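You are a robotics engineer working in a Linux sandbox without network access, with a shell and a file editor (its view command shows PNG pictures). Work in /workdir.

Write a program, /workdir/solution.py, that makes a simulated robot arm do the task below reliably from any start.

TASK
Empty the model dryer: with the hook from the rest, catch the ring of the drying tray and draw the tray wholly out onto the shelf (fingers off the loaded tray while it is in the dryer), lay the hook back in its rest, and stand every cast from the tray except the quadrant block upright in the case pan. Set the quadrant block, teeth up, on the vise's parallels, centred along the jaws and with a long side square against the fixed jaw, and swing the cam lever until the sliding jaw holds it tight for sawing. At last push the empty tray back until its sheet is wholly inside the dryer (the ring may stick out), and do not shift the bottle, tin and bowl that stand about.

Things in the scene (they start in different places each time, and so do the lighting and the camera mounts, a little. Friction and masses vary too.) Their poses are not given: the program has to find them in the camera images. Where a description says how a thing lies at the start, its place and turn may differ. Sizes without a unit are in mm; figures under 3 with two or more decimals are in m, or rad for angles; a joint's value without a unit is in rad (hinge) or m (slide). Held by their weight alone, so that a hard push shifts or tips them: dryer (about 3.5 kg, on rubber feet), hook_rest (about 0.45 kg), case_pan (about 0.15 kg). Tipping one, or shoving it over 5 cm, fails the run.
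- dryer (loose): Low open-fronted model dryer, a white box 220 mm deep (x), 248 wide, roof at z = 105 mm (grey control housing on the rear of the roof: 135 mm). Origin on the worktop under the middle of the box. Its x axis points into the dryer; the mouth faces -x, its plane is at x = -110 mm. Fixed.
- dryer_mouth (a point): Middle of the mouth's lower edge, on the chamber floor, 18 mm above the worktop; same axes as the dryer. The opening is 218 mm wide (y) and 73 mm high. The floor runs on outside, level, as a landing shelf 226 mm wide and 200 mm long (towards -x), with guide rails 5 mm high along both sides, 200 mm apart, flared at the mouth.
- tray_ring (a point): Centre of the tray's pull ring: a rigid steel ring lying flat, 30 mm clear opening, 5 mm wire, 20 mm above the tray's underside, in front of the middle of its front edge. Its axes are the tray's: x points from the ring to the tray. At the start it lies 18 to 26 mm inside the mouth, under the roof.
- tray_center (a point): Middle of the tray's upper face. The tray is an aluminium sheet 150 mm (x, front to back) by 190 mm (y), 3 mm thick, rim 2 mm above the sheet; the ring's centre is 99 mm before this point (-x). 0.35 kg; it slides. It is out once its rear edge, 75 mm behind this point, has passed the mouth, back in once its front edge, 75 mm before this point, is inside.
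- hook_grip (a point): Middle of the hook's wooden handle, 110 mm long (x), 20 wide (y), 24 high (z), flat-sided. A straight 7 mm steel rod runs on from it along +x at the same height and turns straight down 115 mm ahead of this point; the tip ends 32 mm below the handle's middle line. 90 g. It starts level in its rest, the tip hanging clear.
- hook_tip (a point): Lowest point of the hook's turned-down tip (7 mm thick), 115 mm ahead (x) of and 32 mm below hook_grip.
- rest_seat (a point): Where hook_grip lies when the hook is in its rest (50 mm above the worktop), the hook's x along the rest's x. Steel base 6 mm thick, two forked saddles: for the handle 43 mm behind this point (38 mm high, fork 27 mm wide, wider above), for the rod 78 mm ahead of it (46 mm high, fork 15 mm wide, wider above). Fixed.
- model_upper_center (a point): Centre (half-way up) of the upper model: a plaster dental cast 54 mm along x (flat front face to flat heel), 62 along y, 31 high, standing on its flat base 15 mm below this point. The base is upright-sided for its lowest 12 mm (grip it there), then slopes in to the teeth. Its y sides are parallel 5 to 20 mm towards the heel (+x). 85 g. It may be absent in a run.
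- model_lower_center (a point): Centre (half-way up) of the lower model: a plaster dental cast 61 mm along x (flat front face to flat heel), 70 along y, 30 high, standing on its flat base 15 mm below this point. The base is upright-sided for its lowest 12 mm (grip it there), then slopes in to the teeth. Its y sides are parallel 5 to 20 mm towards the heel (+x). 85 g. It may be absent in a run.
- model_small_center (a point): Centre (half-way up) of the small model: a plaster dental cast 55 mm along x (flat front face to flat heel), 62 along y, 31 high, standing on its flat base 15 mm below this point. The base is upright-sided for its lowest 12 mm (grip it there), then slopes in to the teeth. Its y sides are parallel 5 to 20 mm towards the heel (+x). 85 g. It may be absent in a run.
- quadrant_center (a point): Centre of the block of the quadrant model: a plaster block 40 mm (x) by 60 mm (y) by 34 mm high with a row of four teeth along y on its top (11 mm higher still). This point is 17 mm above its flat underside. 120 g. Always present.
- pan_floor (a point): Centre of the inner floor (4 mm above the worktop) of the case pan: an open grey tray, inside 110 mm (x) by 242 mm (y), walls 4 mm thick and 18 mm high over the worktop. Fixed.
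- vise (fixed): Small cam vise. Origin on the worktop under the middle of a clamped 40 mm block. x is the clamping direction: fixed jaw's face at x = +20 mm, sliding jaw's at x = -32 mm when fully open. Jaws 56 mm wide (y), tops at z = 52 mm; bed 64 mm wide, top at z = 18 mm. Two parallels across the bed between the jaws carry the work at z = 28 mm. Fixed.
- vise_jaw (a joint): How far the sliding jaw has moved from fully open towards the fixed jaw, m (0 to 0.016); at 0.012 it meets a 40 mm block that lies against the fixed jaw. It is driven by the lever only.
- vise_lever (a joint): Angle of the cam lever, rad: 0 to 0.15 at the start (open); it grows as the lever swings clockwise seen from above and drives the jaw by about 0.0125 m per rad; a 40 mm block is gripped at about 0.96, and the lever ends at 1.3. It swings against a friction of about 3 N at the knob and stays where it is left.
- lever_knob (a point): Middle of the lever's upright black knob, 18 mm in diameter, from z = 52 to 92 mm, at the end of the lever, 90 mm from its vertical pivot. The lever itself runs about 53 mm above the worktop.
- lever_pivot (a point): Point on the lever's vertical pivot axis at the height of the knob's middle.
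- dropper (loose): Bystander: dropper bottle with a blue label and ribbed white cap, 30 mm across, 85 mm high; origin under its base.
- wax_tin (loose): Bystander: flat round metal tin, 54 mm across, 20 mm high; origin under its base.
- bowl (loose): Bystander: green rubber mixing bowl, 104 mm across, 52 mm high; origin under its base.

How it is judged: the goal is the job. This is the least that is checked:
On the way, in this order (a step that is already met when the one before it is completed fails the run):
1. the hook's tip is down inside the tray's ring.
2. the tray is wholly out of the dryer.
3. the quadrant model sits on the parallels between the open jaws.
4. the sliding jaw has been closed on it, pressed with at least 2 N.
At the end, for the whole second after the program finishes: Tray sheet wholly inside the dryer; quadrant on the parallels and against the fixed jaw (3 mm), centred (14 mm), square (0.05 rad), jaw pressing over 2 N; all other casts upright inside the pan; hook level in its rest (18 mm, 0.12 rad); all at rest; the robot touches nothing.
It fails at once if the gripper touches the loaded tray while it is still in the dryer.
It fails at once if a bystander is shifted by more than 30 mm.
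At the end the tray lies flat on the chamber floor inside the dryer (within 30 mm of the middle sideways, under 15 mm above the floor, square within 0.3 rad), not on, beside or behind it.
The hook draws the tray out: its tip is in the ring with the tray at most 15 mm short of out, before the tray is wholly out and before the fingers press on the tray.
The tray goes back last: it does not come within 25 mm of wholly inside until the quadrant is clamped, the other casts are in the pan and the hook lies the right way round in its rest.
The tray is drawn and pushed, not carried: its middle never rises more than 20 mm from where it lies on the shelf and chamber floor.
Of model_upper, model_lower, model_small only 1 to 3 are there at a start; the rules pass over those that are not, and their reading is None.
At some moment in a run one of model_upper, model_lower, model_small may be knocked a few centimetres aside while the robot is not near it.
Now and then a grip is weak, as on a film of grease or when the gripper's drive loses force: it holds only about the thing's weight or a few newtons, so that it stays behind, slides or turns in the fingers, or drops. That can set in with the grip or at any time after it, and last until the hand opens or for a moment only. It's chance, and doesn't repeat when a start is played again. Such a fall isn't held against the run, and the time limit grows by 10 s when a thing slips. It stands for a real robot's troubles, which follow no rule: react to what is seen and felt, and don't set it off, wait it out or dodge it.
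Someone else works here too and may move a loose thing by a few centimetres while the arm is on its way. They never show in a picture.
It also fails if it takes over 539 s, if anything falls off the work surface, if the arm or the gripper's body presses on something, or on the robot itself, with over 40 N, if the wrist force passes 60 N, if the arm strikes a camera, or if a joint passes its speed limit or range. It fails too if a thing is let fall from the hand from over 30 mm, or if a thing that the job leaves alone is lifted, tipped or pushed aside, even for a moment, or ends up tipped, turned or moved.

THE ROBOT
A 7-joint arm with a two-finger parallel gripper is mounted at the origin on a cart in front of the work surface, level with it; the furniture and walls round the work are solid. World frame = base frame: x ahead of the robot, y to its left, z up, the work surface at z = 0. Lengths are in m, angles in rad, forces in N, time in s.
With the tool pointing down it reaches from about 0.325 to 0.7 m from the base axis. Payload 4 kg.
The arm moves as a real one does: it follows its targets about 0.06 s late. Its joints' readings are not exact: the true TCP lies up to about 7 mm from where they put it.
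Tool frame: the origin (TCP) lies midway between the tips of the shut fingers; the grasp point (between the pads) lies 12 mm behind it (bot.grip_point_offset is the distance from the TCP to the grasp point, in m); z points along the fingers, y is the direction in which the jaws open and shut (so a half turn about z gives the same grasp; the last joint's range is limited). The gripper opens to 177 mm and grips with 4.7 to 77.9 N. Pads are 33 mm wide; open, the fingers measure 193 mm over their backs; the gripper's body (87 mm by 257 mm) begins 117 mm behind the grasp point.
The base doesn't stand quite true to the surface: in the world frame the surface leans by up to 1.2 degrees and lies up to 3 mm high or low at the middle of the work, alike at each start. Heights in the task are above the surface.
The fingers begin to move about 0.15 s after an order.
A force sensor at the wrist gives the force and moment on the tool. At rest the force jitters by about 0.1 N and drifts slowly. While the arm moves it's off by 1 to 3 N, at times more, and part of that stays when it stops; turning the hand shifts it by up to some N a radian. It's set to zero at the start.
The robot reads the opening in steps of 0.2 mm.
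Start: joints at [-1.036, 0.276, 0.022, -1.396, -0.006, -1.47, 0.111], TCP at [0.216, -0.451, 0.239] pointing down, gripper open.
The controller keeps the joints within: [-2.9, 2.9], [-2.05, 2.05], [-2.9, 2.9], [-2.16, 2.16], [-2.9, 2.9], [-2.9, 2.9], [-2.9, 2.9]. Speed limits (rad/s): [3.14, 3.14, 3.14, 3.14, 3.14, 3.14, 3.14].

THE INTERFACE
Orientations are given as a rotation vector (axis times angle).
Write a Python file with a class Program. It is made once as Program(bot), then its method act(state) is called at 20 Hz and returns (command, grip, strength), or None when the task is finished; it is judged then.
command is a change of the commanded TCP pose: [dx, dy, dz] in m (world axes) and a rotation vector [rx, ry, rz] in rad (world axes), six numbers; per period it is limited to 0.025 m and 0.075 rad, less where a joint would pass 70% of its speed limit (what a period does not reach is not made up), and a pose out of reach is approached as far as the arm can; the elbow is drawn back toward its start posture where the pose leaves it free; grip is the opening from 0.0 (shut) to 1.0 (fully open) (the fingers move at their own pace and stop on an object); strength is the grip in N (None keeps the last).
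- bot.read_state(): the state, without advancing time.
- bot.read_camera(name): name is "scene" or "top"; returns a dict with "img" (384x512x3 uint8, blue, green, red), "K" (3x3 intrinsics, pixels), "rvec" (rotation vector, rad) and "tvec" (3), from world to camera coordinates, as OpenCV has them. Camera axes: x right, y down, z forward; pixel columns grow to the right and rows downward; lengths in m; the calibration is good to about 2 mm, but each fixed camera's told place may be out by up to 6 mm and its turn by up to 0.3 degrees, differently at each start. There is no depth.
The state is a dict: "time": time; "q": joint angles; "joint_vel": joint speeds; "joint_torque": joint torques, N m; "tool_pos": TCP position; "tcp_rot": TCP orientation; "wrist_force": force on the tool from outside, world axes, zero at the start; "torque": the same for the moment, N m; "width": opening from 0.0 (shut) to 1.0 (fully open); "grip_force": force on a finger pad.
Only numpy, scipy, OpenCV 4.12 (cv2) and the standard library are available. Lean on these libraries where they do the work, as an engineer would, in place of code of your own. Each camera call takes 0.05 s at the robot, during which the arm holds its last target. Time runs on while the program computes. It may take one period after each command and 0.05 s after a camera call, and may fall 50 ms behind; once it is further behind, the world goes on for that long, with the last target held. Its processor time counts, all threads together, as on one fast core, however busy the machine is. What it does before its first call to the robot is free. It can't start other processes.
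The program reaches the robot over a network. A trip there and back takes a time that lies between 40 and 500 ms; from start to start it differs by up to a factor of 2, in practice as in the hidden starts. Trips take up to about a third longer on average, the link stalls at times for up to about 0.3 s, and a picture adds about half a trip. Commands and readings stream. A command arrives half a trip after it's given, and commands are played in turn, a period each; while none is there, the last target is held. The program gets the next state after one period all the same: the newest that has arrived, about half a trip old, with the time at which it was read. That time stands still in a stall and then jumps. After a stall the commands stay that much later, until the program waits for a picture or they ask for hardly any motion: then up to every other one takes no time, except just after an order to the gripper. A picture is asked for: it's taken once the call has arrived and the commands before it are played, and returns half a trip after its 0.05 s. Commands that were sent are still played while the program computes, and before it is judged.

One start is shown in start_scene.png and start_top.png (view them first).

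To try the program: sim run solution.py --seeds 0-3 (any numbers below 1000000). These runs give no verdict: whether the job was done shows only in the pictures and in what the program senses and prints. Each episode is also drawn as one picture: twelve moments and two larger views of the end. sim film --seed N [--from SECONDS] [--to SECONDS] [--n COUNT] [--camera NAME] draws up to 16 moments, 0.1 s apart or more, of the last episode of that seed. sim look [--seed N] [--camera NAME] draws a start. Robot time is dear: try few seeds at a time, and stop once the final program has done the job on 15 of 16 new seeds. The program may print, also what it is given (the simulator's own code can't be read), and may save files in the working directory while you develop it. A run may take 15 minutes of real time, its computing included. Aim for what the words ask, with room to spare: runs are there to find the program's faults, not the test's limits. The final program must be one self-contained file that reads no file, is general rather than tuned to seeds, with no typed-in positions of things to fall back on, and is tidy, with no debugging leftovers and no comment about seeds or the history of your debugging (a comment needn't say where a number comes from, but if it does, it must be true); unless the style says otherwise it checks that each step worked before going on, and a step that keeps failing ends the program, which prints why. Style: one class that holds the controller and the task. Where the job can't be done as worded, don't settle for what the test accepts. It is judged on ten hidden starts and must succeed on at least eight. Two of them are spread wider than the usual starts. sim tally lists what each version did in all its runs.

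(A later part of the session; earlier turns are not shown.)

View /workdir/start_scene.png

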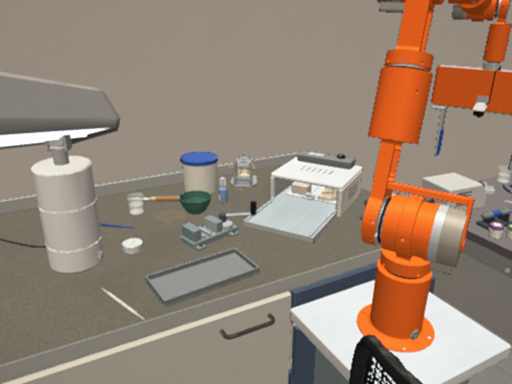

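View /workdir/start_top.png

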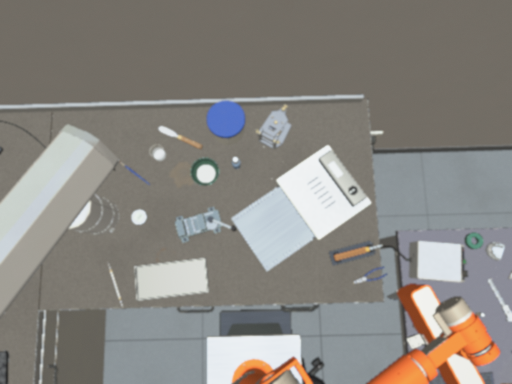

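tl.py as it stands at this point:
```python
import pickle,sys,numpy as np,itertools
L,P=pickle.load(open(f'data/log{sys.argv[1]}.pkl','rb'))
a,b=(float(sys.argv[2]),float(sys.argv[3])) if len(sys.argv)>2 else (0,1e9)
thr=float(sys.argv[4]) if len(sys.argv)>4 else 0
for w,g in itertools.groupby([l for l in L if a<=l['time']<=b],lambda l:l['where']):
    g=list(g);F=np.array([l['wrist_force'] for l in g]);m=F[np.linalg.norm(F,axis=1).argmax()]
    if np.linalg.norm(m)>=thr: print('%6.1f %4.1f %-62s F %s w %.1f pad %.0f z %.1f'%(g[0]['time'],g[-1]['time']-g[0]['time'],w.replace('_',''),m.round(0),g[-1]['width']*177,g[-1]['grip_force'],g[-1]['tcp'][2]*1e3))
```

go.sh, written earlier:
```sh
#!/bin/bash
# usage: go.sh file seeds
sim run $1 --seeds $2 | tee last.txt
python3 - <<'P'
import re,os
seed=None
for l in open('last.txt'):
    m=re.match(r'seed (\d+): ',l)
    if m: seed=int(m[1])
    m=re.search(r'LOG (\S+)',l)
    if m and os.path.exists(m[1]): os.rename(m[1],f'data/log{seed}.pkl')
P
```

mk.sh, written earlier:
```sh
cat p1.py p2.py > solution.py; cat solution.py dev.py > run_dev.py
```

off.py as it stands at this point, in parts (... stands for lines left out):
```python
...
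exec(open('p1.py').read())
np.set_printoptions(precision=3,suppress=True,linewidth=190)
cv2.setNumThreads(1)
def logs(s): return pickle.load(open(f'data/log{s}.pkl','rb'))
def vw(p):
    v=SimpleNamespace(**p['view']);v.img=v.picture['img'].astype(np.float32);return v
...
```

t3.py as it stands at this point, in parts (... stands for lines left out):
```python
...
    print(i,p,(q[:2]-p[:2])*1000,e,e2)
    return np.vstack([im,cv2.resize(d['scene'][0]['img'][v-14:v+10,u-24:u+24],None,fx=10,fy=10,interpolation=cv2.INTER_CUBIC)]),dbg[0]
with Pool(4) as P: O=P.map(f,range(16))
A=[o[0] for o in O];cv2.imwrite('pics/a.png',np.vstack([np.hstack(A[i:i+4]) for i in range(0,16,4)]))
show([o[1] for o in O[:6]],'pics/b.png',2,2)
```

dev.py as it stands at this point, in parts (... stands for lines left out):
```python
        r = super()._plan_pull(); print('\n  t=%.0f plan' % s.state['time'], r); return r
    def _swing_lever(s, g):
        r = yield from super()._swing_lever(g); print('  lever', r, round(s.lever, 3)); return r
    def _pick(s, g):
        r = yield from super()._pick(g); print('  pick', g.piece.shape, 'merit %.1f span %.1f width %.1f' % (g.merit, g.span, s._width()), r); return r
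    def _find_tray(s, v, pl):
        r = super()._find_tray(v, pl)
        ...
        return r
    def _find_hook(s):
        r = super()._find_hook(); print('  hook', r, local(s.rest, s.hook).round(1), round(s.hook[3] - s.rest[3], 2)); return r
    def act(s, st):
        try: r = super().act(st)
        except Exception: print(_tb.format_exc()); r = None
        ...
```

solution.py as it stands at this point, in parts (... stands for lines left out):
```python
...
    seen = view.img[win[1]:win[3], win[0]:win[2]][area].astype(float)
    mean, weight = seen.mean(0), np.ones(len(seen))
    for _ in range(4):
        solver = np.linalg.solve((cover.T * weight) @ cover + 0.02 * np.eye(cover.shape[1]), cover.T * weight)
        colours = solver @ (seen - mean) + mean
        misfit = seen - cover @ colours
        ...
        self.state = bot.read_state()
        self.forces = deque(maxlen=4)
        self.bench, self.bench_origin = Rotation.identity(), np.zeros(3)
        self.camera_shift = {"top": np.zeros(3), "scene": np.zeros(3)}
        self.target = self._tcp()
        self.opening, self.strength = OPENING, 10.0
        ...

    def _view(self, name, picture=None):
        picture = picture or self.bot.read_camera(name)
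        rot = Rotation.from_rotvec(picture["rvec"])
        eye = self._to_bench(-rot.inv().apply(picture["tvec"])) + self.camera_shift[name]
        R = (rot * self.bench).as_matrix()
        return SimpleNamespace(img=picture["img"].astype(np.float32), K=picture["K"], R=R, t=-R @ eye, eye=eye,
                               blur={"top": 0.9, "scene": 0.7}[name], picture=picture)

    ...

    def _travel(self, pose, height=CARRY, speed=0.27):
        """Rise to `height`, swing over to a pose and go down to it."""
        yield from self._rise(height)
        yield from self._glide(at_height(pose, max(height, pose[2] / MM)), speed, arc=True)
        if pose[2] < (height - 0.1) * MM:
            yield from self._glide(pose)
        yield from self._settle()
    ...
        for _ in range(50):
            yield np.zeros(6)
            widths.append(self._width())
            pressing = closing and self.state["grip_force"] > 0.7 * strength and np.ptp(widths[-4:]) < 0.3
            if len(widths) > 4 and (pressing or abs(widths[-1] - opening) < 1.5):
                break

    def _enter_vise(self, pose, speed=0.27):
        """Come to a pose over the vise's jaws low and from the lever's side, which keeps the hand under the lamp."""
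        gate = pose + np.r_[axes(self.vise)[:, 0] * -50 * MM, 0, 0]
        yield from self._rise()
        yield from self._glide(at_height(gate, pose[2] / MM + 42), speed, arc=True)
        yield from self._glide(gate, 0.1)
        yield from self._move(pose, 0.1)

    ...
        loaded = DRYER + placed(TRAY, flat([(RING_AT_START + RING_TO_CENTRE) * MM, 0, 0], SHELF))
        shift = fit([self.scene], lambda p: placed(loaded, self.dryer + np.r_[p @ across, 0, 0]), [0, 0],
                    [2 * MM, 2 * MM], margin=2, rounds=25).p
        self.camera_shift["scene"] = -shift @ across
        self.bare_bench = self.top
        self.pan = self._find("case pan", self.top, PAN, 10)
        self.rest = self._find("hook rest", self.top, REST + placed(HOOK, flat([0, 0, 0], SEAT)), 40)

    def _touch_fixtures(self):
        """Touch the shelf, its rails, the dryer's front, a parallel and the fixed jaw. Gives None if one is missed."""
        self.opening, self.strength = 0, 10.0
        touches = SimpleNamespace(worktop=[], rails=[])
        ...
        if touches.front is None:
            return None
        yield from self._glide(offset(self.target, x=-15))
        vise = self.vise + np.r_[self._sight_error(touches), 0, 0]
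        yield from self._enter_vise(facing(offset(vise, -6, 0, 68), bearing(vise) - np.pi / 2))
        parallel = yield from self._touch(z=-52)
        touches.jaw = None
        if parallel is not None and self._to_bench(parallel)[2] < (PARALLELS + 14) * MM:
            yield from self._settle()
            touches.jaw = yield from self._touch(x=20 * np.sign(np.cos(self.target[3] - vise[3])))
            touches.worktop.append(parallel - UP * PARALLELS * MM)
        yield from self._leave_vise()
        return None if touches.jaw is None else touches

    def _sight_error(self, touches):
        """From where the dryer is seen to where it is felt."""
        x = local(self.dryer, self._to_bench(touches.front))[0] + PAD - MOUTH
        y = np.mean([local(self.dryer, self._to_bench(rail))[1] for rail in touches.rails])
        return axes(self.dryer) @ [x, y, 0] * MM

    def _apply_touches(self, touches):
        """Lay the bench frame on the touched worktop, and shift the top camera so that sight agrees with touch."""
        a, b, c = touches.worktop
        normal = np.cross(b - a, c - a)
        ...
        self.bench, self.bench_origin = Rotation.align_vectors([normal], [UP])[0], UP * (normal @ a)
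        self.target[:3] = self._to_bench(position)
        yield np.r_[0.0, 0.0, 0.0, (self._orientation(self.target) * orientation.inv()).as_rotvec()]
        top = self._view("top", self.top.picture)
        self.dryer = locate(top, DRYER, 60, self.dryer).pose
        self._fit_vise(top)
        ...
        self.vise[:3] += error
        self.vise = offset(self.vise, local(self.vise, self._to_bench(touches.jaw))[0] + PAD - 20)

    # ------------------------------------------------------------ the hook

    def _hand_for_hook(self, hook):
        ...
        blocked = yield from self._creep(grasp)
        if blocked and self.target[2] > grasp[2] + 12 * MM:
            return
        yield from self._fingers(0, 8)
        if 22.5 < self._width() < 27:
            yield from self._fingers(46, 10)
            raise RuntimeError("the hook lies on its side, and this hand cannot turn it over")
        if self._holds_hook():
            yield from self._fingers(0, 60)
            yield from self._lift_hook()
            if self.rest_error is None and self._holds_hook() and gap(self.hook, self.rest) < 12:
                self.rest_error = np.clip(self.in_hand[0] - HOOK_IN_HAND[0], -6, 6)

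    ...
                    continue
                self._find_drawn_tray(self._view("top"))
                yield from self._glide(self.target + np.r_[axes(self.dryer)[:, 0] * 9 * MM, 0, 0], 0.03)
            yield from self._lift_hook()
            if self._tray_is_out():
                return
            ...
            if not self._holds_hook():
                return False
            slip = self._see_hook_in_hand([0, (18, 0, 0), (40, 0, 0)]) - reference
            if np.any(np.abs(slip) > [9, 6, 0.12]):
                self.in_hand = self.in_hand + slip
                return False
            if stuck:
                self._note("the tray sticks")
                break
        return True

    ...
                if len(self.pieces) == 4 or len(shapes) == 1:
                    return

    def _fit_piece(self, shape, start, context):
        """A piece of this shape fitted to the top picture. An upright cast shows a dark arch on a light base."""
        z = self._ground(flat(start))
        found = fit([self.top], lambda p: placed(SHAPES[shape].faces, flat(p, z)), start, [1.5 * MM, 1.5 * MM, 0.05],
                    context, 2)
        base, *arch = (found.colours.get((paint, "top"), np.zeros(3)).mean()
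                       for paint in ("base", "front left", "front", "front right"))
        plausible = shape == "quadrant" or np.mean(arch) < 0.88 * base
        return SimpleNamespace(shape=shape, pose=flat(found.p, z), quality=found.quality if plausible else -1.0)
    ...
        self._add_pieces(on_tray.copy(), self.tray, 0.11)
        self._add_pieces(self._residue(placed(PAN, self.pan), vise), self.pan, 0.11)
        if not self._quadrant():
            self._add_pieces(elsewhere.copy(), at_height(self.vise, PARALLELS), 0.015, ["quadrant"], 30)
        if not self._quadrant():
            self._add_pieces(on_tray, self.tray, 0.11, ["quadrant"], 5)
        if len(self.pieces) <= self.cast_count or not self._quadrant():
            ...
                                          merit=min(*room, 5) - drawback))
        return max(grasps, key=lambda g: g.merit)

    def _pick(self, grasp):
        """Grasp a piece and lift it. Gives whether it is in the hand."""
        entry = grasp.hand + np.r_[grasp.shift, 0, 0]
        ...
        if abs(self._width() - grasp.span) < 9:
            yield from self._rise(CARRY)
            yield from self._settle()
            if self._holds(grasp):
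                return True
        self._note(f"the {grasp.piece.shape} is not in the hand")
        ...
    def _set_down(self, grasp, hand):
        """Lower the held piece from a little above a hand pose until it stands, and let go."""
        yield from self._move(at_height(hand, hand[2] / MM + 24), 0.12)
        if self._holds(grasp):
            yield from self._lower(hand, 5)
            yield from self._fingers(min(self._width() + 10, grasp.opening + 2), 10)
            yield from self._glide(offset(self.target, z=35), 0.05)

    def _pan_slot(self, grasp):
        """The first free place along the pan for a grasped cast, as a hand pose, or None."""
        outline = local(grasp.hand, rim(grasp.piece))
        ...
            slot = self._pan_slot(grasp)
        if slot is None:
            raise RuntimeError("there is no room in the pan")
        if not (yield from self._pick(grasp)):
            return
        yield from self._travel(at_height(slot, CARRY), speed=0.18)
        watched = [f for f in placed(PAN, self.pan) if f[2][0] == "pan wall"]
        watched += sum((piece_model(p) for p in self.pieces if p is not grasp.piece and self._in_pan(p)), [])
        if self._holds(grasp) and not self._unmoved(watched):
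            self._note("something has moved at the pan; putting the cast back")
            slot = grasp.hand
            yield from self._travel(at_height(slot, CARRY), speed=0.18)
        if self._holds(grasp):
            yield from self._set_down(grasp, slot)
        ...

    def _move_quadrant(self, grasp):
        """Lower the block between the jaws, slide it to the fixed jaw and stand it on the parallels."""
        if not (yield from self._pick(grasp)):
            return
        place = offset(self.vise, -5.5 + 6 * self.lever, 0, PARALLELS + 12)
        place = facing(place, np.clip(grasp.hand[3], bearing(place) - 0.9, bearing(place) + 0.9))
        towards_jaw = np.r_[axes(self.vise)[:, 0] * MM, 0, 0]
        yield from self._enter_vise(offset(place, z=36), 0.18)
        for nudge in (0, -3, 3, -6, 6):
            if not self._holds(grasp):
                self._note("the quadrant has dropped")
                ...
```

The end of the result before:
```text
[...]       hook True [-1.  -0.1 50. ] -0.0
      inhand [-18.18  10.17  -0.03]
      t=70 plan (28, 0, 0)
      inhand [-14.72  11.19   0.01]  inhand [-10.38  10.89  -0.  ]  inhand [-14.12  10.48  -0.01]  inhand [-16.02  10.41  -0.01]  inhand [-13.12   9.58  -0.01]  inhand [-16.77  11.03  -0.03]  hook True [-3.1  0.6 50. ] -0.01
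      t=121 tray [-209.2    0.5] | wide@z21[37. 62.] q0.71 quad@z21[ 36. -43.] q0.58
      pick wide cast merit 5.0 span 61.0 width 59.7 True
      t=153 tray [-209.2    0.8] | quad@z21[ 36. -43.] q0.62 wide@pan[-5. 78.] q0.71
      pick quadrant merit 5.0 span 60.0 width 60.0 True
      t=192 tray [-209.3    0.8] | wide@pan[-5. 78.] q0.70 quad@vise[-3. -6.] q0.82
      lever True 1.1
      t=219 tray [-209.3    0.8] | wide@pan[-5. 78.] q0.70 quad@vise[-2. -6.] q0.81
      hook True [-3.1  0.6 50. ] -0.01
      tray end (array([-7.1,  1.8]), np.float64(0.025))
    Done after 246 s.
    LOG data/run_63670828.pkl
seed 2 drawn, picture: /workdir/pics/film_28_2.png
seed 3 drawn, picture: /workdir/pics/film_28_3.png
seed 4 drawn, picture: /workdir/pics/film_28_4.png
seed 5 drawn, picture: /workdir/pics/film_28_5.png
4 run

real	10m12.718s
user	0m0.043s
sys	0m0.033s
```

```bash
cd /workdir; cat > off.py <<'E'
import pickle,time
exec(open('solution.py').read())
np.set_printoptions(precision=3,suppress=True,linewidth=190)
cv2.setNumThreads(1)
def logs(s): return pickle.load(open(f'data/log{s}.pkl','rb'))
def vw(p):
    v=SimpleNamespace(**p['view']);v.img=v.picture['img'].astype(np.float32);return v
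def crop(v,pt,h,size):
    u,w=project(v,pt[:3]).round().astype(int);return cv2.resize(cv2.getRectSubPix(v.picture['img'],(2*h,2*h),(float(u),float(w))),(size,size),interpolation=cv2.INTER_CUBIC)
def looks(P): return [i for i,p in enumerate(P) if p['tag'].endswith('_look/_view') or '_look' in p['tag'] if p['name']=='top']
def prog(L,P,i):
    pr=Program(SimpleNamespace(read_state=lambda:L[0]))
    for k,x in P[i]['mem'].items(): setattr(pr,k,x.copy() if x.ndim else float(x))
    pr.top,pr.scene=vw(P[i]),vw(P[i+1]);pr.bare_bench=vw(P[looks(P)[0]]);return pr
E
python3 - <<'E'
from off import *
rows=[]
for s,t in((2,211),(4,260),(5,219)):
    L,P=logs(s);i=min(looks(P),key=lambda i:abs(P[i]['time']-t));pr=prog(L,P,i)
    rows.append(np.vstack([crop(pr.top,offset(pr.vise,-20,0,30),30,600),crop(pr.scene,offset(pr.vise,-20,0,30),30,600)]))
    p=pr._fit_piece('quadrant',pr.vise[[0,1,3]],pr._fixtures());print(local(pr.vise,p.pose),wrap(p.pose[3]-pr.vise[3],np.pi))
cv2.imwrite('pics/a.png',np.hstack(rows))
E
python3 tl.py 2 180 225; python3 tl.py 3 55 70;  python3 tl.py 3 80 110 4;python3 tl.py 4 70 110 4
```

View /workdir/pics/a.png

```text
[-1.307 -3.264 28.   ] 0.013845461537424608
[-2.051 -4.012 28.   ] 0.010627977278784284
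[-2.339 -5.794 28.   ] -0.01224302211042394
 180.0  0.4 unloadtray/movequadrant/pick/pick/travel/settle                F [ 2.  3. -2.] w 74.0 pad 0 z 114.9
 180.5  0.2 unloadtray/movequadrant/pick/pick/travel/settle/wait           F [ 1.  0. -0.] w 74.0 pad 0 z 115.0
 180.7  1.1 unloadtray/movequadrant/pick/pick/move/glide                   F [ 1.  0. -1.] w 74.0 pad 0 z 115.0
 181.9  0.5 unloadtray/movequadrant/pick/pick/move/settle                  F [ 1. -0. -4.] w 74.0 pad 0 z 66.0
 182.4  0.2 unloadtray/movequadrant/pick/pick/move/settle/wait             F [ 1.  0. -0.] w 74.0 pad 0 z 65.3
 182.7  4.5 unloadtray/movequadrant/pick/pick/creep                        F [ 1.  1. -0.] w 74.0 pad 0 z 33.9
 187.2  0.2 unloadtray/movequadrant/pick/pick/glide                        F [ 1.  1. -1.] w 74.0 pad 0 z 32.9
 187.4  0.6 unloadtray/movequadrant/pick/pick/fingers                      F [ 1.  1. -0.] w 60.0 pad 30 z 32.8
 188.1  0.7 unloadtray/movequadrant/pick/pick/rise/glide                   F [ 0.  1. -4.] w 60.0 pad 30 z 36.5
 188.8  0.7 unloadtray/movequadrant/pick/pick/settle                       F [ 1. -1. -3.] w 60.0 pad 30 z 114.1
 189.6  0.2 unloadtray/movequadrant/pick/pick/settle/wait                  F [ 1.  1. -2.] w 60.0 pad 30 z 114.7
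 189.9  1.9 unloadtray/movequadrant/entervise/glide                        F [ 0.  1. -3.] w 60.0 pad 30 z 119.5
 191.8  0.5 unloadtray/movequadrant/entervise/move/glide                   F [ 1.  1. -3.] w 60.0 pad 30 z 77.7
 192.3  0.8 unloadtray/movequadrant/entervise/move/settle                  F [ 1. -3. -2.] w 60.0 pad 30 z 75.7
 193.1  0.2 unloadtray/movequadrant/entervise/move/settle/wait             F [ 0.  0. -2.] w 60.0 pad 30 z 75.6
 193.4  0.1 unloadtray/movequadrant/move/glide                             F [ 0.  0. -2.] w 60.0 pad 30 z 75.6
 193.5  0.5 unloadtray/movequadrant/move/settle                            F [ 0. -0. -2.] w 60.0 pad 30 z 73.4
 194.1  0.2 unloadtray/movequadrant/move/settle/wait                       F [ 0.  0. -2.] w 60.0 pad 30 z 72.8
 194.4  4.8 unloadtray/movequadrant/creep                                  F [ 1.  1. -2.] w 60.0 pad 30 z 43.4
 199.2  0.1 unloadtray/movequadrant/settle                                 F [ 0. -0. -2.] w 60.0 pad 30 z 42.6
 199.4  0.1 unloadtray/movequadrant/settle/wait                            F [ 1.  0. -2.] w 60.0 pad 30 z 42.4
 199.6  1.9 unloadtray/movequadrant/creep                                  F [ 2. -2. -2.] w 60.0 pad 30 z 42.6
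 201.7  0.2 unloadtray/movequadrant/glide                                  F [ 0. -4. -2.] w 60.0 pad 30 z 42.6
 201.9  0.7 unloadtray/movequadrant/wait                                   F [ 1. -5. -2.] w 60.0 pad 30 z 41.2
 202.7  1.8 unloadtray/movequadrant/creep                                  F [ 2. -2. -2.] w 60.0 pad 30 z 39.8
 204.5  0.7 unloadtray/movequadrant/fingers                                F [ 0. -3.  9.] w 69.8 pad 0 z 39.1
 205.2  0.7 unloadtray/movequadrant/leavevise/glide                        F [2. 2. 1.] w 72.0 pad 0 z 57.5
 206.0  0.4 unloadtray/look/travel/rise/glide                              F [ 1.  4. -0.] w 72.0 pad 0 z 72.7
 206.4  3.5 unloadtray/look/travel/glide                                   F [-1.  6. -3.] w 72.0 pad 0 z 196.1
 209.9  0.4 unloadtray/look/travel/settle                                  F [-1.  2. -1.] w 72.0 pad 0 z 200.2
 210.4  0.2 unloadtray/look/travel/settle/wait                             F [ 1. -0. -1.] w 72.0 pad 0 z 200.1
 210.6  6.5 unloadtray/movequadrant/pick/pick/travel/glide                 F [ 7.  5. -2.] w 63.0 pad 0 z 120.3
 217.2  0.3 unloadtray/movequadrant/pick/pick/travel/settle                F [ 3.  2. -0.] w 63.0 pad 0 z 115.5
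 217.6  0.2 unloadtray/movequadrant/pick/pick/travel/settle/wait           F [ 0.  1. -0.] w 63.0 pad 0 z 115.0
 217.8  1.1 unloadtray/movequadrant/pick/pick/move/glide                   F [ 1.  0. -1.] w 63.0 pad 0 z 115.0
 219.0  0.4 unloadtray/movequadrant/pick/pick/move/settle                  F [ 0. -1.  3.] w 63.0 pad 0 z 76.0
 219.5  0.2 unloadtray/movequadrant/pick/pick/move/settle/wait             F [-0. -0. -2.] w 63.0 pad 0 z 72.1
 219.7  2.0 unloadtray/movequadrant/pick/pick/creep                        F [-0.  0.  3.] w 63.0 pad 2 z 61.1
 221.7  0.4 unloadtray/look/travel/rise/glide                              F [-2.  0. 16.] w 63.0 pad 8 z 60.8
 222.2  2.8 unloadtray/look/travel/glide                                   F [-2.  0. 17.] w 63.0 pad 0 z 171.6
  55.0  2.0 drawtray/fetchhook/grasphook/creep                             F [ 1.  0. -1.] w 46.1 pad 0 z 39.7
  57.1  4.9 drawtray/fetchhook/grasphook/fingers                           F [ 2.  0. -1.] w 20.0 pad 5 z 38.5
  62.1  0.8 drawtray/fetchhook/grasphook/lifthook/travel/rise/glide        F [ 1.  2. -3.] w 13.6 pad 0 z 63.3
  62.9  1.5 drawtray/fetchhook/grasphook/lifthook/travel/glide             F [ 4.  4. -3.] w 0.4 pad 0 z 138.1
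  64.4  0.4 drawtray/fetchhook/grasphook/lifthook/travel/settle            F [ 2.  1. -1.] w 0.4 pad 0 z 136.5
  64.9  0.2 drawtray/fetchhook/grasphook/lifthook/travel/settle/wait       F [ 0.  0. -1.] w 0.4 pad 0 z 135.9
  65.1  0.8 drawtray/fetchhook/fingers                                     F [ 1.  0. -1.] w 44.1 pad 0 z 135.7
  66.0  2.3 drawtray/fetchhook/look/travel/glide                           F [-7. -7. -0.] w 46.1 pad 0 z 185.4
  68.4  0.6 drawtray/fetchhook/look/travel/settle                          F [-1. -1. -2.] w 46.1 pad 0 z 199.3
  69.1  0.2 drawtray/fetchhook/look/travel/settle/wait                     F [ 1. -0. -1.] w 46.1 pad 0 z 199.8
  69.3  0.0 drawtray/fetchhook/grasphook/travel/glide                      F [ 1.  0. -1.] w 46.1 pad 0 z 199.8
  80.7  1.4 drawtray/fetchhook/grasphook/lifthook/travel/glide             F [-0.  1. -5.] w 19.8 pad 60 z 138.1
  70.0  1.7 drawtray/fetchhook/grasphook/lifthook/travel/glide             F [-3. -5.  1.] w 19.8 pad 60 z 136.8
  72.5  3.8 drawtray/catchring/travel/glide                                F [ 2.  1. -4.] w 19.8 pad 60 z 136.8
 106.3  1.2 drawtray/lifthook/travel/glide                                 F [ 1.  3. -2.] w 19.8 pad 60 z 136.6
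```

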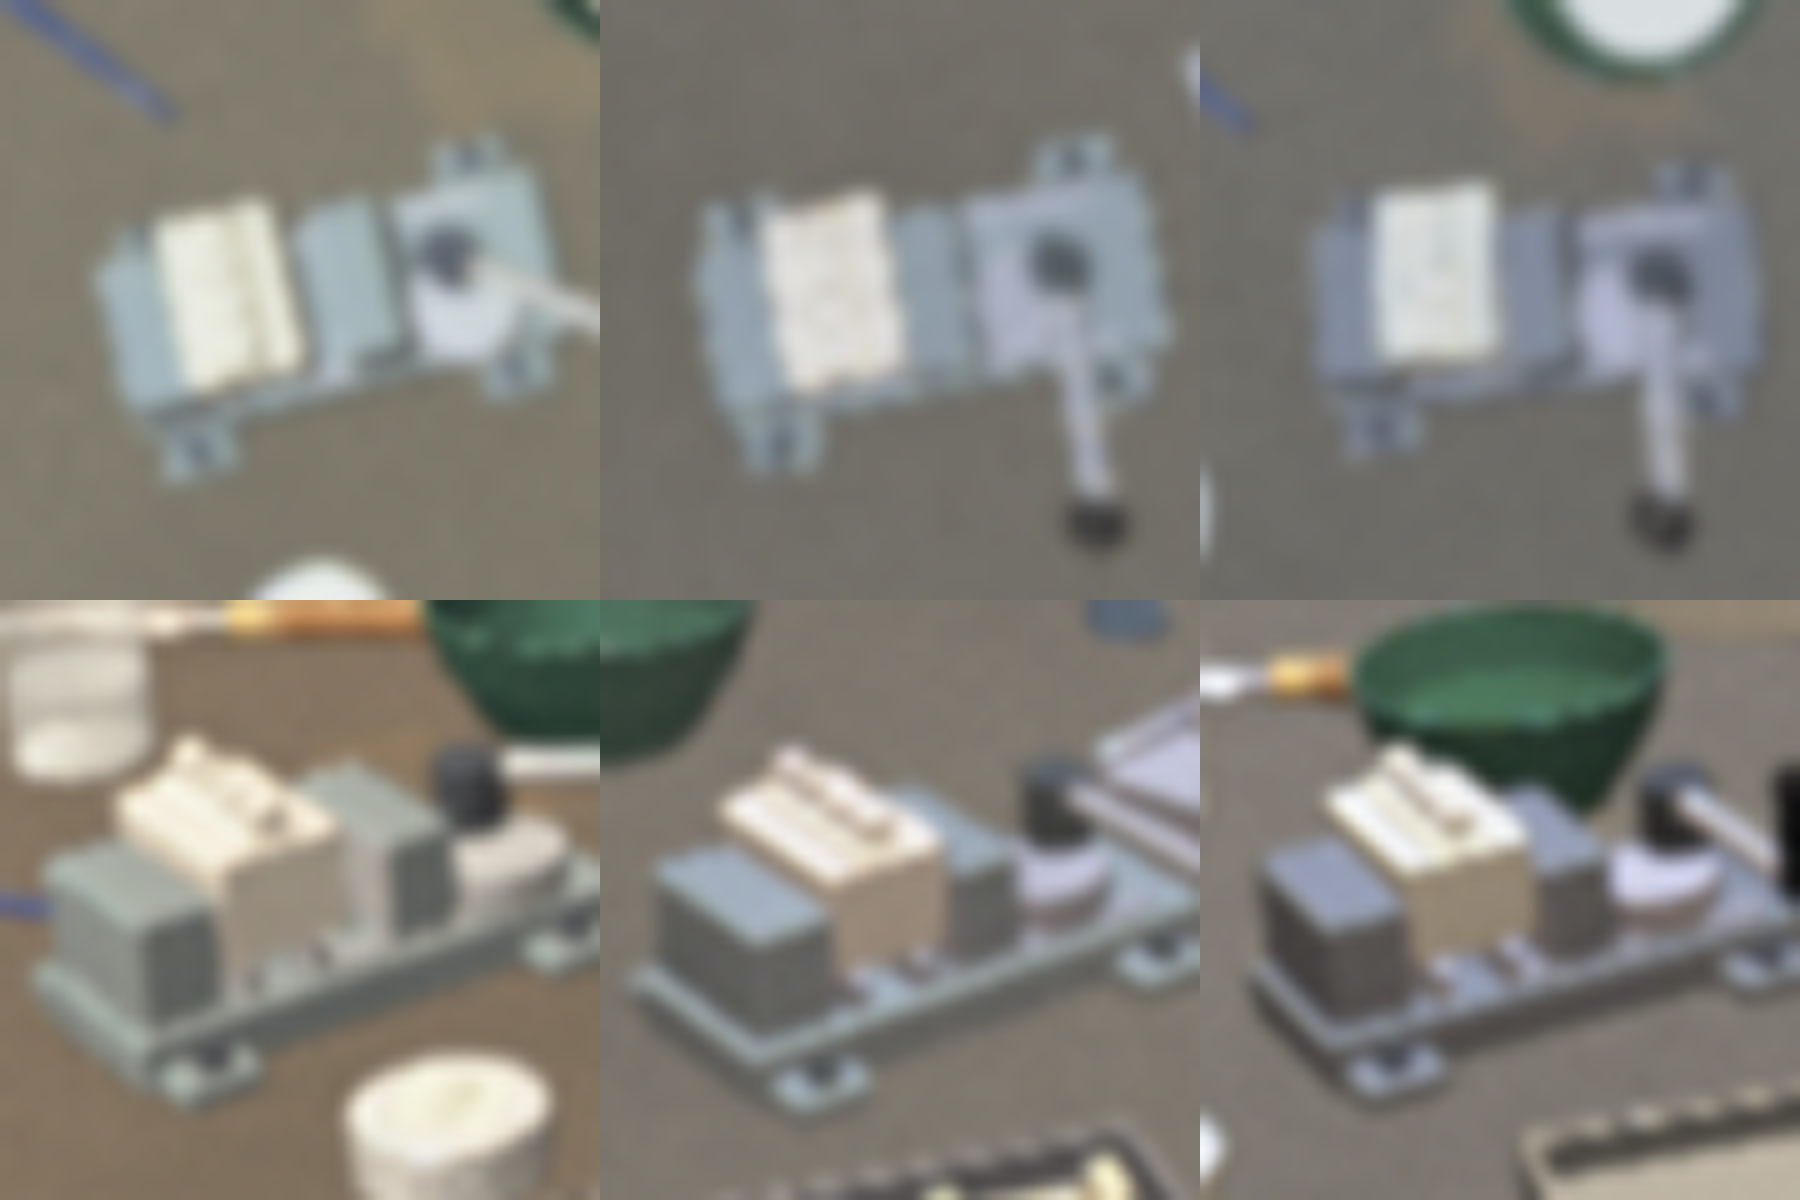

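```bash
cd /workdir; cat > t10.py <<'E'
from off import *
import sys
src=open('solution.py').read()
rng=np.random.default_rng(0)
cases=[]
for s,t in((2,211),(4,260),(5,219),(2,111),(3,128),(4,124),(0,110),(0,280)):
    L,P=logs(s);i=min(looks(P),key=lambda i:abs(P[i]['time']-t));pr=prog(L,P,i);pr.tray=None;pr._find_drawn_tray(pr.top)
    if 'pan' not in P[i]['mem']: continue
    pr._find_pieces()
    if t in(211,260,219): pr.pieces=[SimpleNamespace(shape='quadrant',pose=offset(pr.vise,-1,-4,28))]
    cases+=[(s,t,pr,p) for p in pr.pieces]
def test(k):
    ridge,scale=k;G={};exec(src.replace('0.02 * np.eye(cover',f'{ridge} * np.eye(cover').replace('/ 12 ** 2',f'/ {scale} ** 2'),G);out=[]
    rng=np.random.default_rng(0)
    for s,t,pr,p in cases:
        ctx=pr._fixtures()+sum((piece_model(o) for o in pr.pieces if o is not p),[]);z=p.pose[2]*1000;r=[]
        for j in range(6):
            f=G['fit']([pr.top],lambda q:placed(SHAPES[p.shape].faces,flat(q,z)),p.pose[[0,1,3]]+rng.uniform(-1,1,3)*[.004,.004,.25],[.0015,.0015,.05],ctx,2)
            r.append(np.r_[local(p.pose,flat(f.p))[:2],f.p[2]-p.pose[3],f.quality])
        r=np.array(r);out.append((np.median(r,0),np.ptp(r,axis=0)))
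    return out
from multiprocessing import Pool
K=[(.02,12),(.3,12),(1.,12),(.3,25)]
with Pool(4) as Q: O=Q.map(test,K)
for j,(s,t,pr,p) in enumerate(cases): print(s,t,p.shape[:4],' | '.join('%4.1f %4.1f %5.2f q%.2f ~%.1f %.2f'%(*o[j][0],o[j][1][:2].max(),o[j][1][2]) for o in O))
E
OMP_NUM_THREADS=1 python3 t10.py
```

```text
0 s: the case pan has moved by 19 mm
2 211 quad -0.3  0.5  0.01 q0.79 ~0.1 0.00 | -0.2  0.5  0.01 q0.71 ~0.1 0.00 | -0.0  0.4 -0.00 q0.61 ~0.1 0.00 | -0.2  0.6  0.01 q0.74 ~0.2 0.00
4 260 quad -1.0 -0.2  0.01 q0.68 ~0.3 0.01 | -1.4 -0.4  0.01 q0.64 ~0.1 0.00 | -1.5 -0.5  0.01 q0.58 ~0.1 0.00 | -1.2 -0.3  0.01 q0.65 ~0.2 0.00
5 219 quad -1.4 -1.8 -0.02 q0.82 ~0.2 0.01 | -1.5 -1.8 -0.02 q0.77 ~0.1 0.01 | -1.7 -1.9 -0.02 q0.71 ~0.2 0.01 | -1.5 -1.9 -0.02 q0.79 ~0.1 0.01
2 111 narr  0.0 -0.1  0.01 q0.75 ~0.3 0.02 |  0.1  0.1  0.01 q0.73 ~0.1 0.01 |  0.2  0.1  0.01 q0.70 ~0.1 0.01 |  0.0  0.0 -0.01 q0.73 ~0.1 0.01
2 111 narr  0.0 -0.0  0.01 q0.77 ~0.2 0.02 | -0.3  0.6  0.00 q0.75 ~0.1 0.01 | -0.4  1.1 -0.01 q0.69 ~0.3 0.01 | -0.4  0.5 -0.00 q0.75 ~0.1 0.01
2 111 quad -0.1 -0.0  0.00 q0.57 ~0.4 0.02 |  0.3  0.1  0.01 q0.52 ~0.5 0.02 |  0.0  0.4 -0.01 q0.41 ~0.1 0.00 |  0.3 -0.0  0.01 q0.54 ~0.7 0.02
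3 128 narr  0.1 -0.1 -0.00 q0.79 ~0.1 0.01 | -0.3  0.9 -0.02 q0.74 ~0.2 0.01 | -0.4  1.1 -0.03 q0.70 ~0.2 0.01 | -0.3  0.5 -0.00 q0.75 ~0.2 0.01
3 128 narr  0.1 -0.0 -0.01 q0.81 ~0.5 0.02 | -1.1  0.5 -0.01 q0.78 ~0.2 0.03 | -1.3  0.6 -0.01 q0.74 ~0.1 0.02 | -0.9  0.3  0.01 q0.78 ~0.2 0.04
3 128 quad -0.1 -0.1  0.01 q0.53 ~1.0 0.03 |  0.1 -0.1  0.03 q0.36 ~1.4 0.03 |  0.0  1.1  0.04 q0.15 ~1.1 0.01 |  0.1 -0.4  0.03 q0.40 ~1.1 0.04
4 124 narr  0.2 -0.1  0.00 q0.81 ~0.2 0.01 | -0.7  1.3  0.03 q0.76 ~0.4 0.01 | -1.0  1.9  0.03 q0.71 ~0.1 0.01 | -0.7  1.2  0.03 q0.76 ~0.3 0.01
4 124 wide  0.0  0.0 -0.00 q0.76 ~0.4 0.01 |  0.5  0.7  0.01 q0.70 ~0.2 0.01 |  0.6  0.9  0.02 q0.64 ~0.1 0.00 |  0.5  0.6  0.01 q0.71 ~0.1 0.01
4 124 quad -0.0  0.0 -0.00 q0.59 ~0.1 0.01 |  0.0 -0.0 -0.01 q0.51 ~0.1 0.00 |  0.2  0.2 -0.02 q0.28 ~0.1 0.00 |  0.0 -0.0 -0.01 q0.53 ~0.2 0.01
0 110 narr -0.0  0.0  0.00 q0.82 ~0.1 0.00 | -0.3  0.7  0.01 q0.80 ~0.1 0.01 | -0.3  0.8  0.02 q0.76 ~0.1 0.00 | -0.4  0.6  0.02 q0.80 ~0.0 0.00
0 110 wide -0.0  0.1  0.00 q0.84 ~0.2 0.01 | -0.3  0.1  0.00 q0.81 ~0.1 0.01 | -0.5  0.3 -0.01 q0.77 ~0.2 0.01 | -0.2  0.2 -0.00 q0.81 ~0.1 0.01
0 110 narr  0.0  0.0 -0.00 q0.84 ~0.1 0.00 |  0.0  0.0 -0.00 q0.83 ~0.1 0.00 |  0.0  0.1 -0.00 q0.81 ~0.0 0.00 |  0.0 -0.1  0.00 q0.83 ~0.0 0.00
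0 110 quad -0.1 -0.1  0.00 q0.69 ~0.2 0.01 | -0.2  0.1 -0.00 q0.62 ~0.2 0.00 |  0.3  1.2 -0.00 q0.50 ~0.2 0.01 | -0.1  0.1  0.00 q0.64 ~0.3 0.01
0 280 wide -0.1  0.1  0.00 q0.78 ~0.2 0.02 |  0.2 -1.6 -0.02 q0.71 ~0.4 0.02 |  0.2 -1.2 -0.03 q0.67 ~0.3 0.02 |  0.1 -1.2 -0.02 q0.72 ~0.4 0.01
0 280 narr -0.0  0.0  0.00 q0.81 ~0.1 0.01 |  0.1 -1.3 -0.02 q0.74 ~0.1 0.01 |  0.2 -1.2 -0.02 q0.71 ~0.1 0.01 |  0.0 -1.4 -0.01 q0.76 ~0.1 0.01
0 280 narr  0.0  0.0 -0.00 q0.84 ~0.6 0.02 |  0.1 -0.6  0.00 q0.81 ~0.5 0.01 |  0.2 -1.6 -0.02 q0.74 ~0.1 0.01 |  0.1 -0.5 -0.01 q0.82 ~0.2 0.01
0 280 quad -0.1  0.0  0.00 q0.81 ~0.2 0.00 | -0.6 -0.1  0.00 q0.75 ~0.2 0.00 | -0.7 -0.1  0.01 q0.72 ~0.1 0.00 | -0.4 -0.1 -0.00 q0.76 ~0.1 0.00
```

```bash
cd /workdir; python3 - <<'E'
s=open('p2.py').read()
def rep(a,b):
    global s
    assert s.count(a)>=1,a
    s=s.replace(a,b)
def between(a,b,new):
    global s
    i=s.index(a);j=s.index(b,i);s=s[:i]+new+s[j:]
# camera corrections
rep('''self.camera_shift = {"top": np.zeros(3), "scene": np.zeros(3)}''','''self.camera_fix = {"top": np.zeros(5), "scene": np.zeros(5)}    # poses of the told frames in the felt one''')
rep('''        rot = Rotation.from_rotvec(picture["rvec"])
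        eye = self._to_bench(-rot.inv().apply(picture["tvec"])) + self.camera_shift[name]
        R = (rot * self.bench).as_matrix()
''','''        rot, fix = Rotation.from_rotvec(picture["rvec"]), self.camera_fix[name]
        eye = fix[:3] + axes(fix) @ self._to_bench(-rot.inv().apply(picture["tvec"]))
        R = (rot * self.bench).as_matrix() @ axes(fix).T
''')
rep('self.camera_shift["scene"] = -shift @ across','self.camera_fix["scene"][:3] = -shift @ across')
between('        vise = self.vise + np.r_[self._sight_error','    def _sight_error','''        vise = self.vise + np.r_[self._sight_error(touches), 0, 0]
        hand = facing(offset(vise, -6, 0, 66), bearing(vise) - np.pi / 2)
        sense = np.sign(np.cos(hand[3] - vise[3]))
        yield from self._enter_vise(hand)
        parallel = yield from self._touch(z=-50)
        touches.jaw = touches.flank = None
        if parallel is not None and self._to_bench(parallel)[2] < (PARALLELS + 14) * MM:
            touches.worktop.append(parallel - UP * PARALLELS * MM)
            yield from self._settle()
            touches.jaw = yield from self._touch(x=20 * sense)
            yield from self._glide(offset(self.target, z=27))
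            self.opening, self.strength = 56 + 2 * 12, 40.0
            yield from self._move(offset(self.target, x=-38 * sense))
            if not (yield from self._creep(offset(self.target, z=-16))):
                touches.flank = yield from self._touch(y=25 * sense)
        yield from self._leave_vise()
        return None if touches.jaw is None or touches.flank is None else touches

''')
rep("its rails, the dryer's front, a parallel and the fixed jaw. Gives","its rails, the dryer's front, a parallel and both jaws. Gives")
between('        top = self._view("top", self.top.picture)','    # ------------------------------------------------------------ the hook','''        self.camera_fix["top"] = np.zeros(5)
        top = self._view("top", self.top.picture)
        self.dryer = locate(top, DRYER, 60, self.dryer).pose
        self._fit_vise(top)
        anchor, error = offset(self.dryer, -180)[:3], self._sight_error(touches)
        felt_vise = offset(self.vise, local(self.vise, self._to_bench(touches.jaw))[0] + PAD - 20,
                           local(self.vise, self._to_bench(touches.flank))[1] - 12)
        spin = 0.8 * wrap(bearing(felt_vise[:3] - anchor - error) - bearing(self.vise[:3] - anchor))
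        fix = self.camera_fix["top"] = flat([0, 0, spin])
        fix[:3] = anchor + error - axes(fix) @ anchor
        self.dryer = offset(fix, *self.dryer[:3] / MM, self.dryer[3])
        self.vise = felt_vise + [0, 0, 0, spin, 0]

''')
rep("and shift the top camera so that sight agrees with touch","and move the top camera so that sight agrees with touch")
# gripping
rep('''            pressing = closing and self.state["grip_force"] > 0.7 * strength and np.ptp(widths[-4:]) < 0.3
''','''            pressing = closing and self.state["grip_force"] > 1 and np.ptp(widths[-4:]) < 0.3
''')
rep('''    def _enter_vise(self, pose, speed=0.27):''','''    def _grip(self, strength):
        """Close gently on a thing, then firmly. If the pads do not feel the force, open and grip afresh."""
        opening = self.opening
        for _ in range(3):
            yield from self._fingers(0, 8)
            self.strength = strength
            for _ in range(25):
                yield np.zeros(6)
                if self._grip_is_firm() or self._width() < 5:
                    return
            self._note("the grip is weak; gripping afresh")
            yield from self._fingers(opening, 10)
        yield from self._fingers(0, strength)

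    def _grip_is_firm(self):
        return self.state["grip_force"] > 0.6 * self.strength

    def _enter_vise(self, pose, height=CARRY, speed=0.27):''')
rep('''        yield from self._rise()
        yield from self._glide(at_height(gate, pose[2] / MM + 42), speed, arc=True)
''','''        yield from self._rise(height)
        yield from self._glide(at_height(gate, max(height, pose[2] / MM)), speed, arc=True)
''')
between('''        yield from self._fingers(0, 8)
        if 22.5''','''            yield from self._lift_hook()
            if self.rest_error''','''        yield from self._grip(60)
        if 22.5 < self._width() < 27:
            yield from self._fingers(46, 10)
            raise RuntimeError("the hook lies on its side, and this hand cannot turn it over")
        if self._holds_hook():
''')
rep("if np.any(np.abs(slip) > [9, 6, 0.12]):","if np.any(np.abs(slip) > [10, 7, 0.13]):")
rep('''            if stuck:
                self._note("the tray sticks")''','''            if not self._grip_is_firm():
                return False
            if stuck:
                self._note("the tray sticks")''')
# pieces
between('    def _fit_piece','        base, *arch','''    def _fit_piece(self, shape, start, context):
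        """A piece of this shape fitted to the top picture. An upright cast shows a dark arch on a light base."""
        z = self._ground(flat(start))
        starts = [np.add(start, [0, 0, turn]) for turn in ((0, -0.5, 0.5) if shape == "quadrant" else (0,))]
        found = best_fit([self.top], lambda p: placed(SHAPES[shape].faces, flat(p, z)), starts,
                         [1.5 * MM, 1.5 * MM, 0.05], context, 2)
''')
rep('''            self._add_pieces(elsewhere.copy(), at_height(self.vise, PARALLELS), 0.015, ["quadrant"], 30)
''','''            seated = self._fit_piece("quadrant", self.vise[[0, 1, 3]], vise)
            self.pieces += [seated] if seated.quality > 0.5 else []
''')
between('    def _pick(self','    def _pan_slot','''    def _carry_height(self, grasp, goal):
        """The least height of the hand at which a piece clears everything on its way to `goal`."""
        if grasp.piece.pose[2] != SHEET * MM:
            return CARRY
        things = [(offset(lever_frame(self.vise, self.lever), LEVER_LENGTH), 9, 92), (offset(self.vise, -25), 65, 58)]
        things += [(p.pose, 37, p.pose[2] / MM + (45 if p.shape == "quadrant" else 31))
                   for p in self.pieces if p is not grasp.piece]
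        way = np.linspace(grasp.hand, goal, 30)
        tops = [top for at, radius, top in things if gap(way, at).min() < radius + 70]
        return max(tops + [42]) + 10 + (grasp.hand[2] - grasp.piece.pose[2]) / MM

    def _pick(self, grasp, height):
        """Grasp a piece and lift it to `height`. Gives whether it is in the hand."""
        entry = grasp.hand + np.r_[grasp.shift, 0, 0]
        self.opening, self.strength = grasp.opening, 10.0
        yield from self._travel(at_height(entry, CARRY))
        if not self._unmoved(piece_model(grasp.piece)):
            self._note(f"the {grasp.piece.shape} has moved")
            return False
        yield from self._move(at_height(entry, entry[2] / MM + 32), 0.12)
        blocked = yield from self._creep(entry)
        if blocked and self.target[2] > entry[2] + 4 * MM:
            self._note(f"the fingers met something beside the {grasp.piece.shape}")
            return False
        grasp.hand[2] = self.target[2] + (1.5 * MM if blocked else 0)
        self.opening = grasp.span + 3
        yield from self._glide(grasp.hand)
        yield from self._grip(30)
        grasp.width = self._width()
        if abs(grasp.width - grasp.span) < 9:
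            yield from self._rise(height)
            yield from self._settle()
            if self._holds_piece():
                return True
        self._note(f"the {grasp.piece.shape} is not in the hand")
        yield from self._fingers(max(grasp.opening, self._width() + 4), 10)
        return False

    def _holds_piece(self):
        return self._width() > 15

    def _set_down(self, grasp, hand):
        """Lower the held piece to a hand pose, or until it stands, and let go."""
        if self._grip_is_firm() and abs(self._width() - grasp.width) < 1.5:
            yield from self._move(at_height(hand, hand[2] / MM + 26), 0.12)
        if self._holds_piece():
            yield from self._lower(hand, 5)
            yield from self._fingers(grasp.width + 10, 10)
            yield from self._glide(offset(self.target, z=35), 0.05)

''')
rep('''        if not (yield from self._pick(grasp)):
            return
        yield from self._travel(at_height(slot, CARRY), speed=0.18)
''','''        height = self._carry_height(grasp, slot)
        if not (yield from self._pick(grasp, height)):
            return
        yield from self._travel(at_height(slot, height), height, 0.18)
''')
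rep('''            yield from self._travel(at_height(slot, CARRY), speed=0.18)
''','''            yield from self._travel(at_height(slot, height), height, 0.18)
''')
rep('''        if not (yield from self._pick(grasp)):
            return
        place = offset''','''        place = offset''')
rep('''        yield from self._enter_vise(offset(place, z=36), 0.18)
''','''        height = self._carry_height(grasp, place - 50 * towards_jaw)
        if not (yield from self._pick(grasp, height)):
            return
        yield from self._enter_vise(offset(place, z=38), height, 0.18)
''')
rep("self._holds(grasp)","self._holds_piece()")
rep("if grasp.piece.pose[2] != SHEET * MM:","if not inside(self.tray, grasp.piece.pose, -75, 75, 95):")
open('p2.py','w').write(s)
s=open('dev.py').read()
s=s.replace("def _pick(s, g):","def _pick(s, g, h):").replace("super()._pick(g); print('  pick',","super()._pick(g, h); print('  pick h%.0f' % h,")
s=s.replace("    def act(s, st):","""    def _apply_touches(s, t):
        yield from super()._apply_touches(t); print('  fix', s.camera_fix['top'].round(4), 'bench', s.bench.as_rotvec().round(4), 'vise resid', local(s.vise, locate(s._view('top', s.top.picture), vise_model(np.zeros(5), s.lever), 30, s.vise).pose).round(1))
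    def act(s, st):""")
open('dev.py','w').write(s)
E
sh mk.sh; python3 - <<'E'
from off import *
for s in(0,2,3,4,5):
    L,P=logs(s);pr=prog(L,P,looks(P)[1]);print(pr._fit_piece("quadrant", pr.vise[[0, 1, 3]], vise_model(pr.vise,pr.lever)).quality)
E
time ./go.sh run_dev.py 6-9
```

```text
-0.7248119282622101
-2.024021861733066
-0.1605670144714364
-0.37105909982957863
0.04954887605570524
seed 6: ran (228.43 s, 13.45 s of it while the program computed)
  peaks (forces smoothed over 0.04 s; joint_speed as a share of its limit): {'wrist_N': 20.64, 'joint_speed': 0.38}; upsets: ['model_small knocked at 22.3 s']
  printed:
      fix [0.0044 0.0035 0.     0.0033 0.    ] bench [ 0.0181 -0.0037  0.    ] vise resid [-1.4 -0.7  0. ]
      hook True [-0.7  0.1 50. ] -0.0
      inhand [-19.53  11.01  -0.02]
      t=68 plan (28, -0.2, 0.25)
      inhand [-16.5   12.03   0.01]  inhand [-16.67  12.42   0.01]  inhand [-19.32  11.8   -0.  ]  inhand [-19.35  11.6   -0.  ]  inhand [-17.86  11.26  -0.02]  inhand [-19.17  11.98  -0.02]  hook True [-2.6  0.7 50. ] -0.0
      t=112 tray [-208.6   -0.8] | narr@z21[-41. -43.] q0.73 quad@z21[ 34. -43.] q0.76
      pick h105 narrow cast merit 5.0 span 54.5 width 53.6 True
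      t=142 tray [-208.6   -0.8] | quad@z21[ 34. -43.] q0.75 narr@pan[-1. 83.] q0.76
      pick h114 quadrant merit 5.0 span 60.0 width 60.0 True
      t=176 tray [-208.5   -0.8] | narr@pan[-1. 83.] q0.76 quad@vise[-2. -1.] q0.71
      lever True 1.118
      t=200 tray [-208.5   -0.8] | narr@pan[-1. 83.] q0.76 quad@vise[-2. -1.] q0.61
      hook True [-2.5  0.7 50. ] -0.0
      tray end (array([-6.5, -0. ]), np.float64(-0.001))
    Done after 225 s.
    LOG data/run_62101119.pkl
seed 7: ran (303.42 s, 17.04 s of it while the program computed)
  peaks (forces smoothed over 0.04 s; joint_speed as a share of its limit): {'wrist_N': 25.97, 'joint_speed': 0.35}; upsets: ['model_lower knocked at 33.3 s']
  printed:
      fix [0.0041 0.0022 0.     0.0044 0.    ] bench [ 0.0173 -0.0043  0.    ] vise resid [-1.4  0.4  0. ]
      hook True [-0.4 -0.1 50. ] -0.0
      inhand [-19.92  11.03  -0.02]
      t=79 plan (28, 0, 0)
      inhand [-17.8   11.35   0.01]  inhand [-19.92  12.98   0.01]  inhand [-20.95  12.1   -0.01]  inhand [-19.65  12.2   -0.01]  inhand [-20.24  12.92  -0.  ]  inhand [-19.44  10.97  -0.02]  hook True [-2.8  0.4 50. ] 0.0
      t=131 tray [-209.9    0.1] | narr@z21[39. 48.] q0.79 narr@z21[ 35. -61.] q0.75 quad@z21[-39. -48.] q0.68
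      pick h105 narrow cast merit 5.0 span 54.5 width 54.2 True
      t=167 tray [-209.9   -0. ] | narr@z21[ 35. -61.] q0.75 quad@z21[-39. -48.] q0.66 narr@pan[-1. 85.] q0.73
      pick h79 narrow cast merit 5.0 span 54.5 width 60.0 True
      t=202 tray [-210.    -0.1] | quad@z21[-39. -48.] q0.66 narr@pan[-1. 86.] q0.68 wide@pan[-1. 16.] q0.75
      pick h114 quadrant merit 5.0 span 60.0 width 59.8 True
      t=242 tray [-210.    -0.1] | narr@pan[-1. 86.] q0.69 wide@pan[-1. 16.] q0.75 quad@vise[-3. -1.] q0.80
      lever True 1.137
      t=270 tray [-210.    -0.1] | narr@pan[-1. 85.] q0.70 wide@pan[-1. 16.] q0.75 quad@vise[-1. -1.] q0.78
      hook True [-2.7  0.4 50. ] 0.0
      tray end (array([-9.1, -0.5]), np.float64(-0.005))
    Done after 299 s.
    LOG data/run_62144433.pkl
seed 8: ran (276.93 s, 16.93 s of it while the program computed)
  peaks (forces smoothed over 0.04 s; joint_speed as a share of its limit): {'wrist_N': 20.24, 'joint_speed': 0.4}; upsets: ['model_small knocked at 23.9 s', 'case_pan was moved 16 mm at 32.6 s']
  printed:
      fix [0.0036 0.0054 0.     0.0061 0.    ] bench [ 0.0179 -0.0036  0.    ] vise resid [-0.7 -0.3  0. ]
      hook True [-0.3 -0.  50. ] 0.0
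      inhand [-19.76  10.37  -0.02]
      t=72 plan (28, 0, 0)
      inhand [-15.48  11.49  -0.  ]  inhand [-19.35  12.44  -0.01]  inhand [-18.98  11.66  -0.02]  inhand [-18.67  11.63  -0.02]  inhand [-19.85  11.59  -0.02]  inhand [-19.43  11.11  -0.02]  hook True [-4.3 -0.2 50. ] -0.0
      t=118 tray [-211.5   -0.8] | wide@z21[36. 44.] q0.79 narr@z21[-44. -36.] q0.78 quad@z21[-40.  48.] q0.63
      pick h105 wide cast merit 5.0 span 61.0 width 59.7 True
      t=151 tray [-211.5   -0.8] | narr@z21[-44. -36.] q0.78 quad@z21[-39.  49.] q0.63 narr@pan[  2. -83.] q0.72
      pick h79 narrow cast merit 5.0 span 54.5 width 53.8 True
      t=183 tray [-211.6   -0.8] | quad@z21[-40.  48.] q0.65 narr@pan[  2. -14.] q0.75 narr@pan[  3. -83.] q0.70
      pick h114 quadrant merit 5.0 span 60.0 width 60.0 True
      t=219 tray [-211.6   -0.9] | narr@pan[  2. -14.] q0.75 narr@pan[  2. -83.] q0.72 quad@vise[-1. -1.] q0.78
      lever True 1.114
      t=245 tray [-211.6   -0.9] | narr@pan[  2. -14.] q0.75 narr@pan[  3. -83.] q0.72 quad@vise[-0. -1.] q0.78
      hook True [-4.2 -0.2 50. ] -0.0
      tray end (array([-6.2, -1.7]), np.float64(-0.021))
    Done after 273 s.
    LOG data/run_63858836.pkl
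seed 9: ran (314.42 s, 20.26 s of it while the program computed)
  peaks (forces smoothed over 0.04 s; joint_speed as a share of its limit): {'wrist_N': 26.75, 'joint_speed': 0.5}; upsets: ['model_small knocked at 43.2 s', 'case_pan was moved 22 mm at 100.0 s']
  printed:
      fix [-0.0028 -0.0003  0.      0.007   0.    ] bench [ 0.0174 -0.0048  0.    ] vise resid [ 0.3 -0.7  0. ]
      hook True [ 0.1  0.1 50. ] -0.0
      inhand [-21.14   8.23  -0.01]
      t=73 plan (28, 0, 0)
      inhand [-15.94   9.92  -0.  ]  inhand [-14.84  10.08  -0.  ]  inhand [-15.33   9.92  -0.01]  inhand [-18.83  10.6    0.  ]  inhand [-18.91  11.15  -0.  ]  inhand [-20.37   9.36  -0.01]  hook True [-3.4 -0.  50. ] -0.0
    122 s: the case pan has moved by 22 mm
      t=122 tray [-210.3    0.5] | narr@z21[-46.  32.] q0.72 narr@z21[-39. -44.] q0.69 quad@z21[35. 47.] q0.65
      pick h65 narrow cast merit 5.0 span 54.5 width 53.8 True
      t=154 tray [-210.3    0.5] | narr@z21[-46.  32.] q0.71 quad@z21[35. 47.] q0.65 narr@pan[  1. -85.] q0.73
    166 s: the fingers met something beside the narrow cast
      pick h105 narrow cast merit 5.0 span 54.5 width 68.5 False
      t=170 tray [-210.3    0.4] | narr@z21[-46.  32.] q0.70 quad@z21[35. 48.] q0.64 narr@pan[  1. -84.] q0.73
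    182 s: the fingers met something beside the narrow cast
      pick h105 narrow cast merit 5.0 span 54.5 width 68.5 False
      t=186 tray [-210.4    0.2] | narr@z21[-46.  32.] q0.72 quad@z21[35. 47.] q0.68 narr@pan[  1. -85.] q0.74
      pick h105 narrow cast merit 5.0 span 54.5 width 53.8 True
      t=218 tray [-211.4    0.2] | quad@z21[35. 48.] q0.67 narr@pan[  1. -85.] q0.70 narr@pan[  2. -15.] q0.79
      pick h114 quadrant merit 5.0 span 60.0 width 59.8 True
      t=257 tray [-211.3    0.3] | narr@pan[  1. -85.] q0.70 narr@pan[  2. -15.] q0.79 quad@vise[-0. -1.] q0.82
      lever True 1.11
      t=283 tray [-211.3    0.2] | narr@pan[  1. -84.] q0.70 narr@pan[  2. -15.] q0.79 quad@vise[ 0. -1.] q0.77
      hook True [-3.4  0.  50. ] -0.0
      tray end (array([-13.2,   1.3]), np.float64(0.016))
    Done after 310 s.
    LOG data/run_63593274.pkl
seed 6 drawn, picture: /workdir/pics/film_32_6.png
seed 7 drawn, picture: /workdir/pics/film_32_7.png
seed 8 drawn, picture: /workdir/pics/film_32_8.png
seed 9 drawn, picture: /workdir/pics/film_32_9.png
4 run

real	7m26.593s
user	0m0.056s
sys	0m0.024s
```

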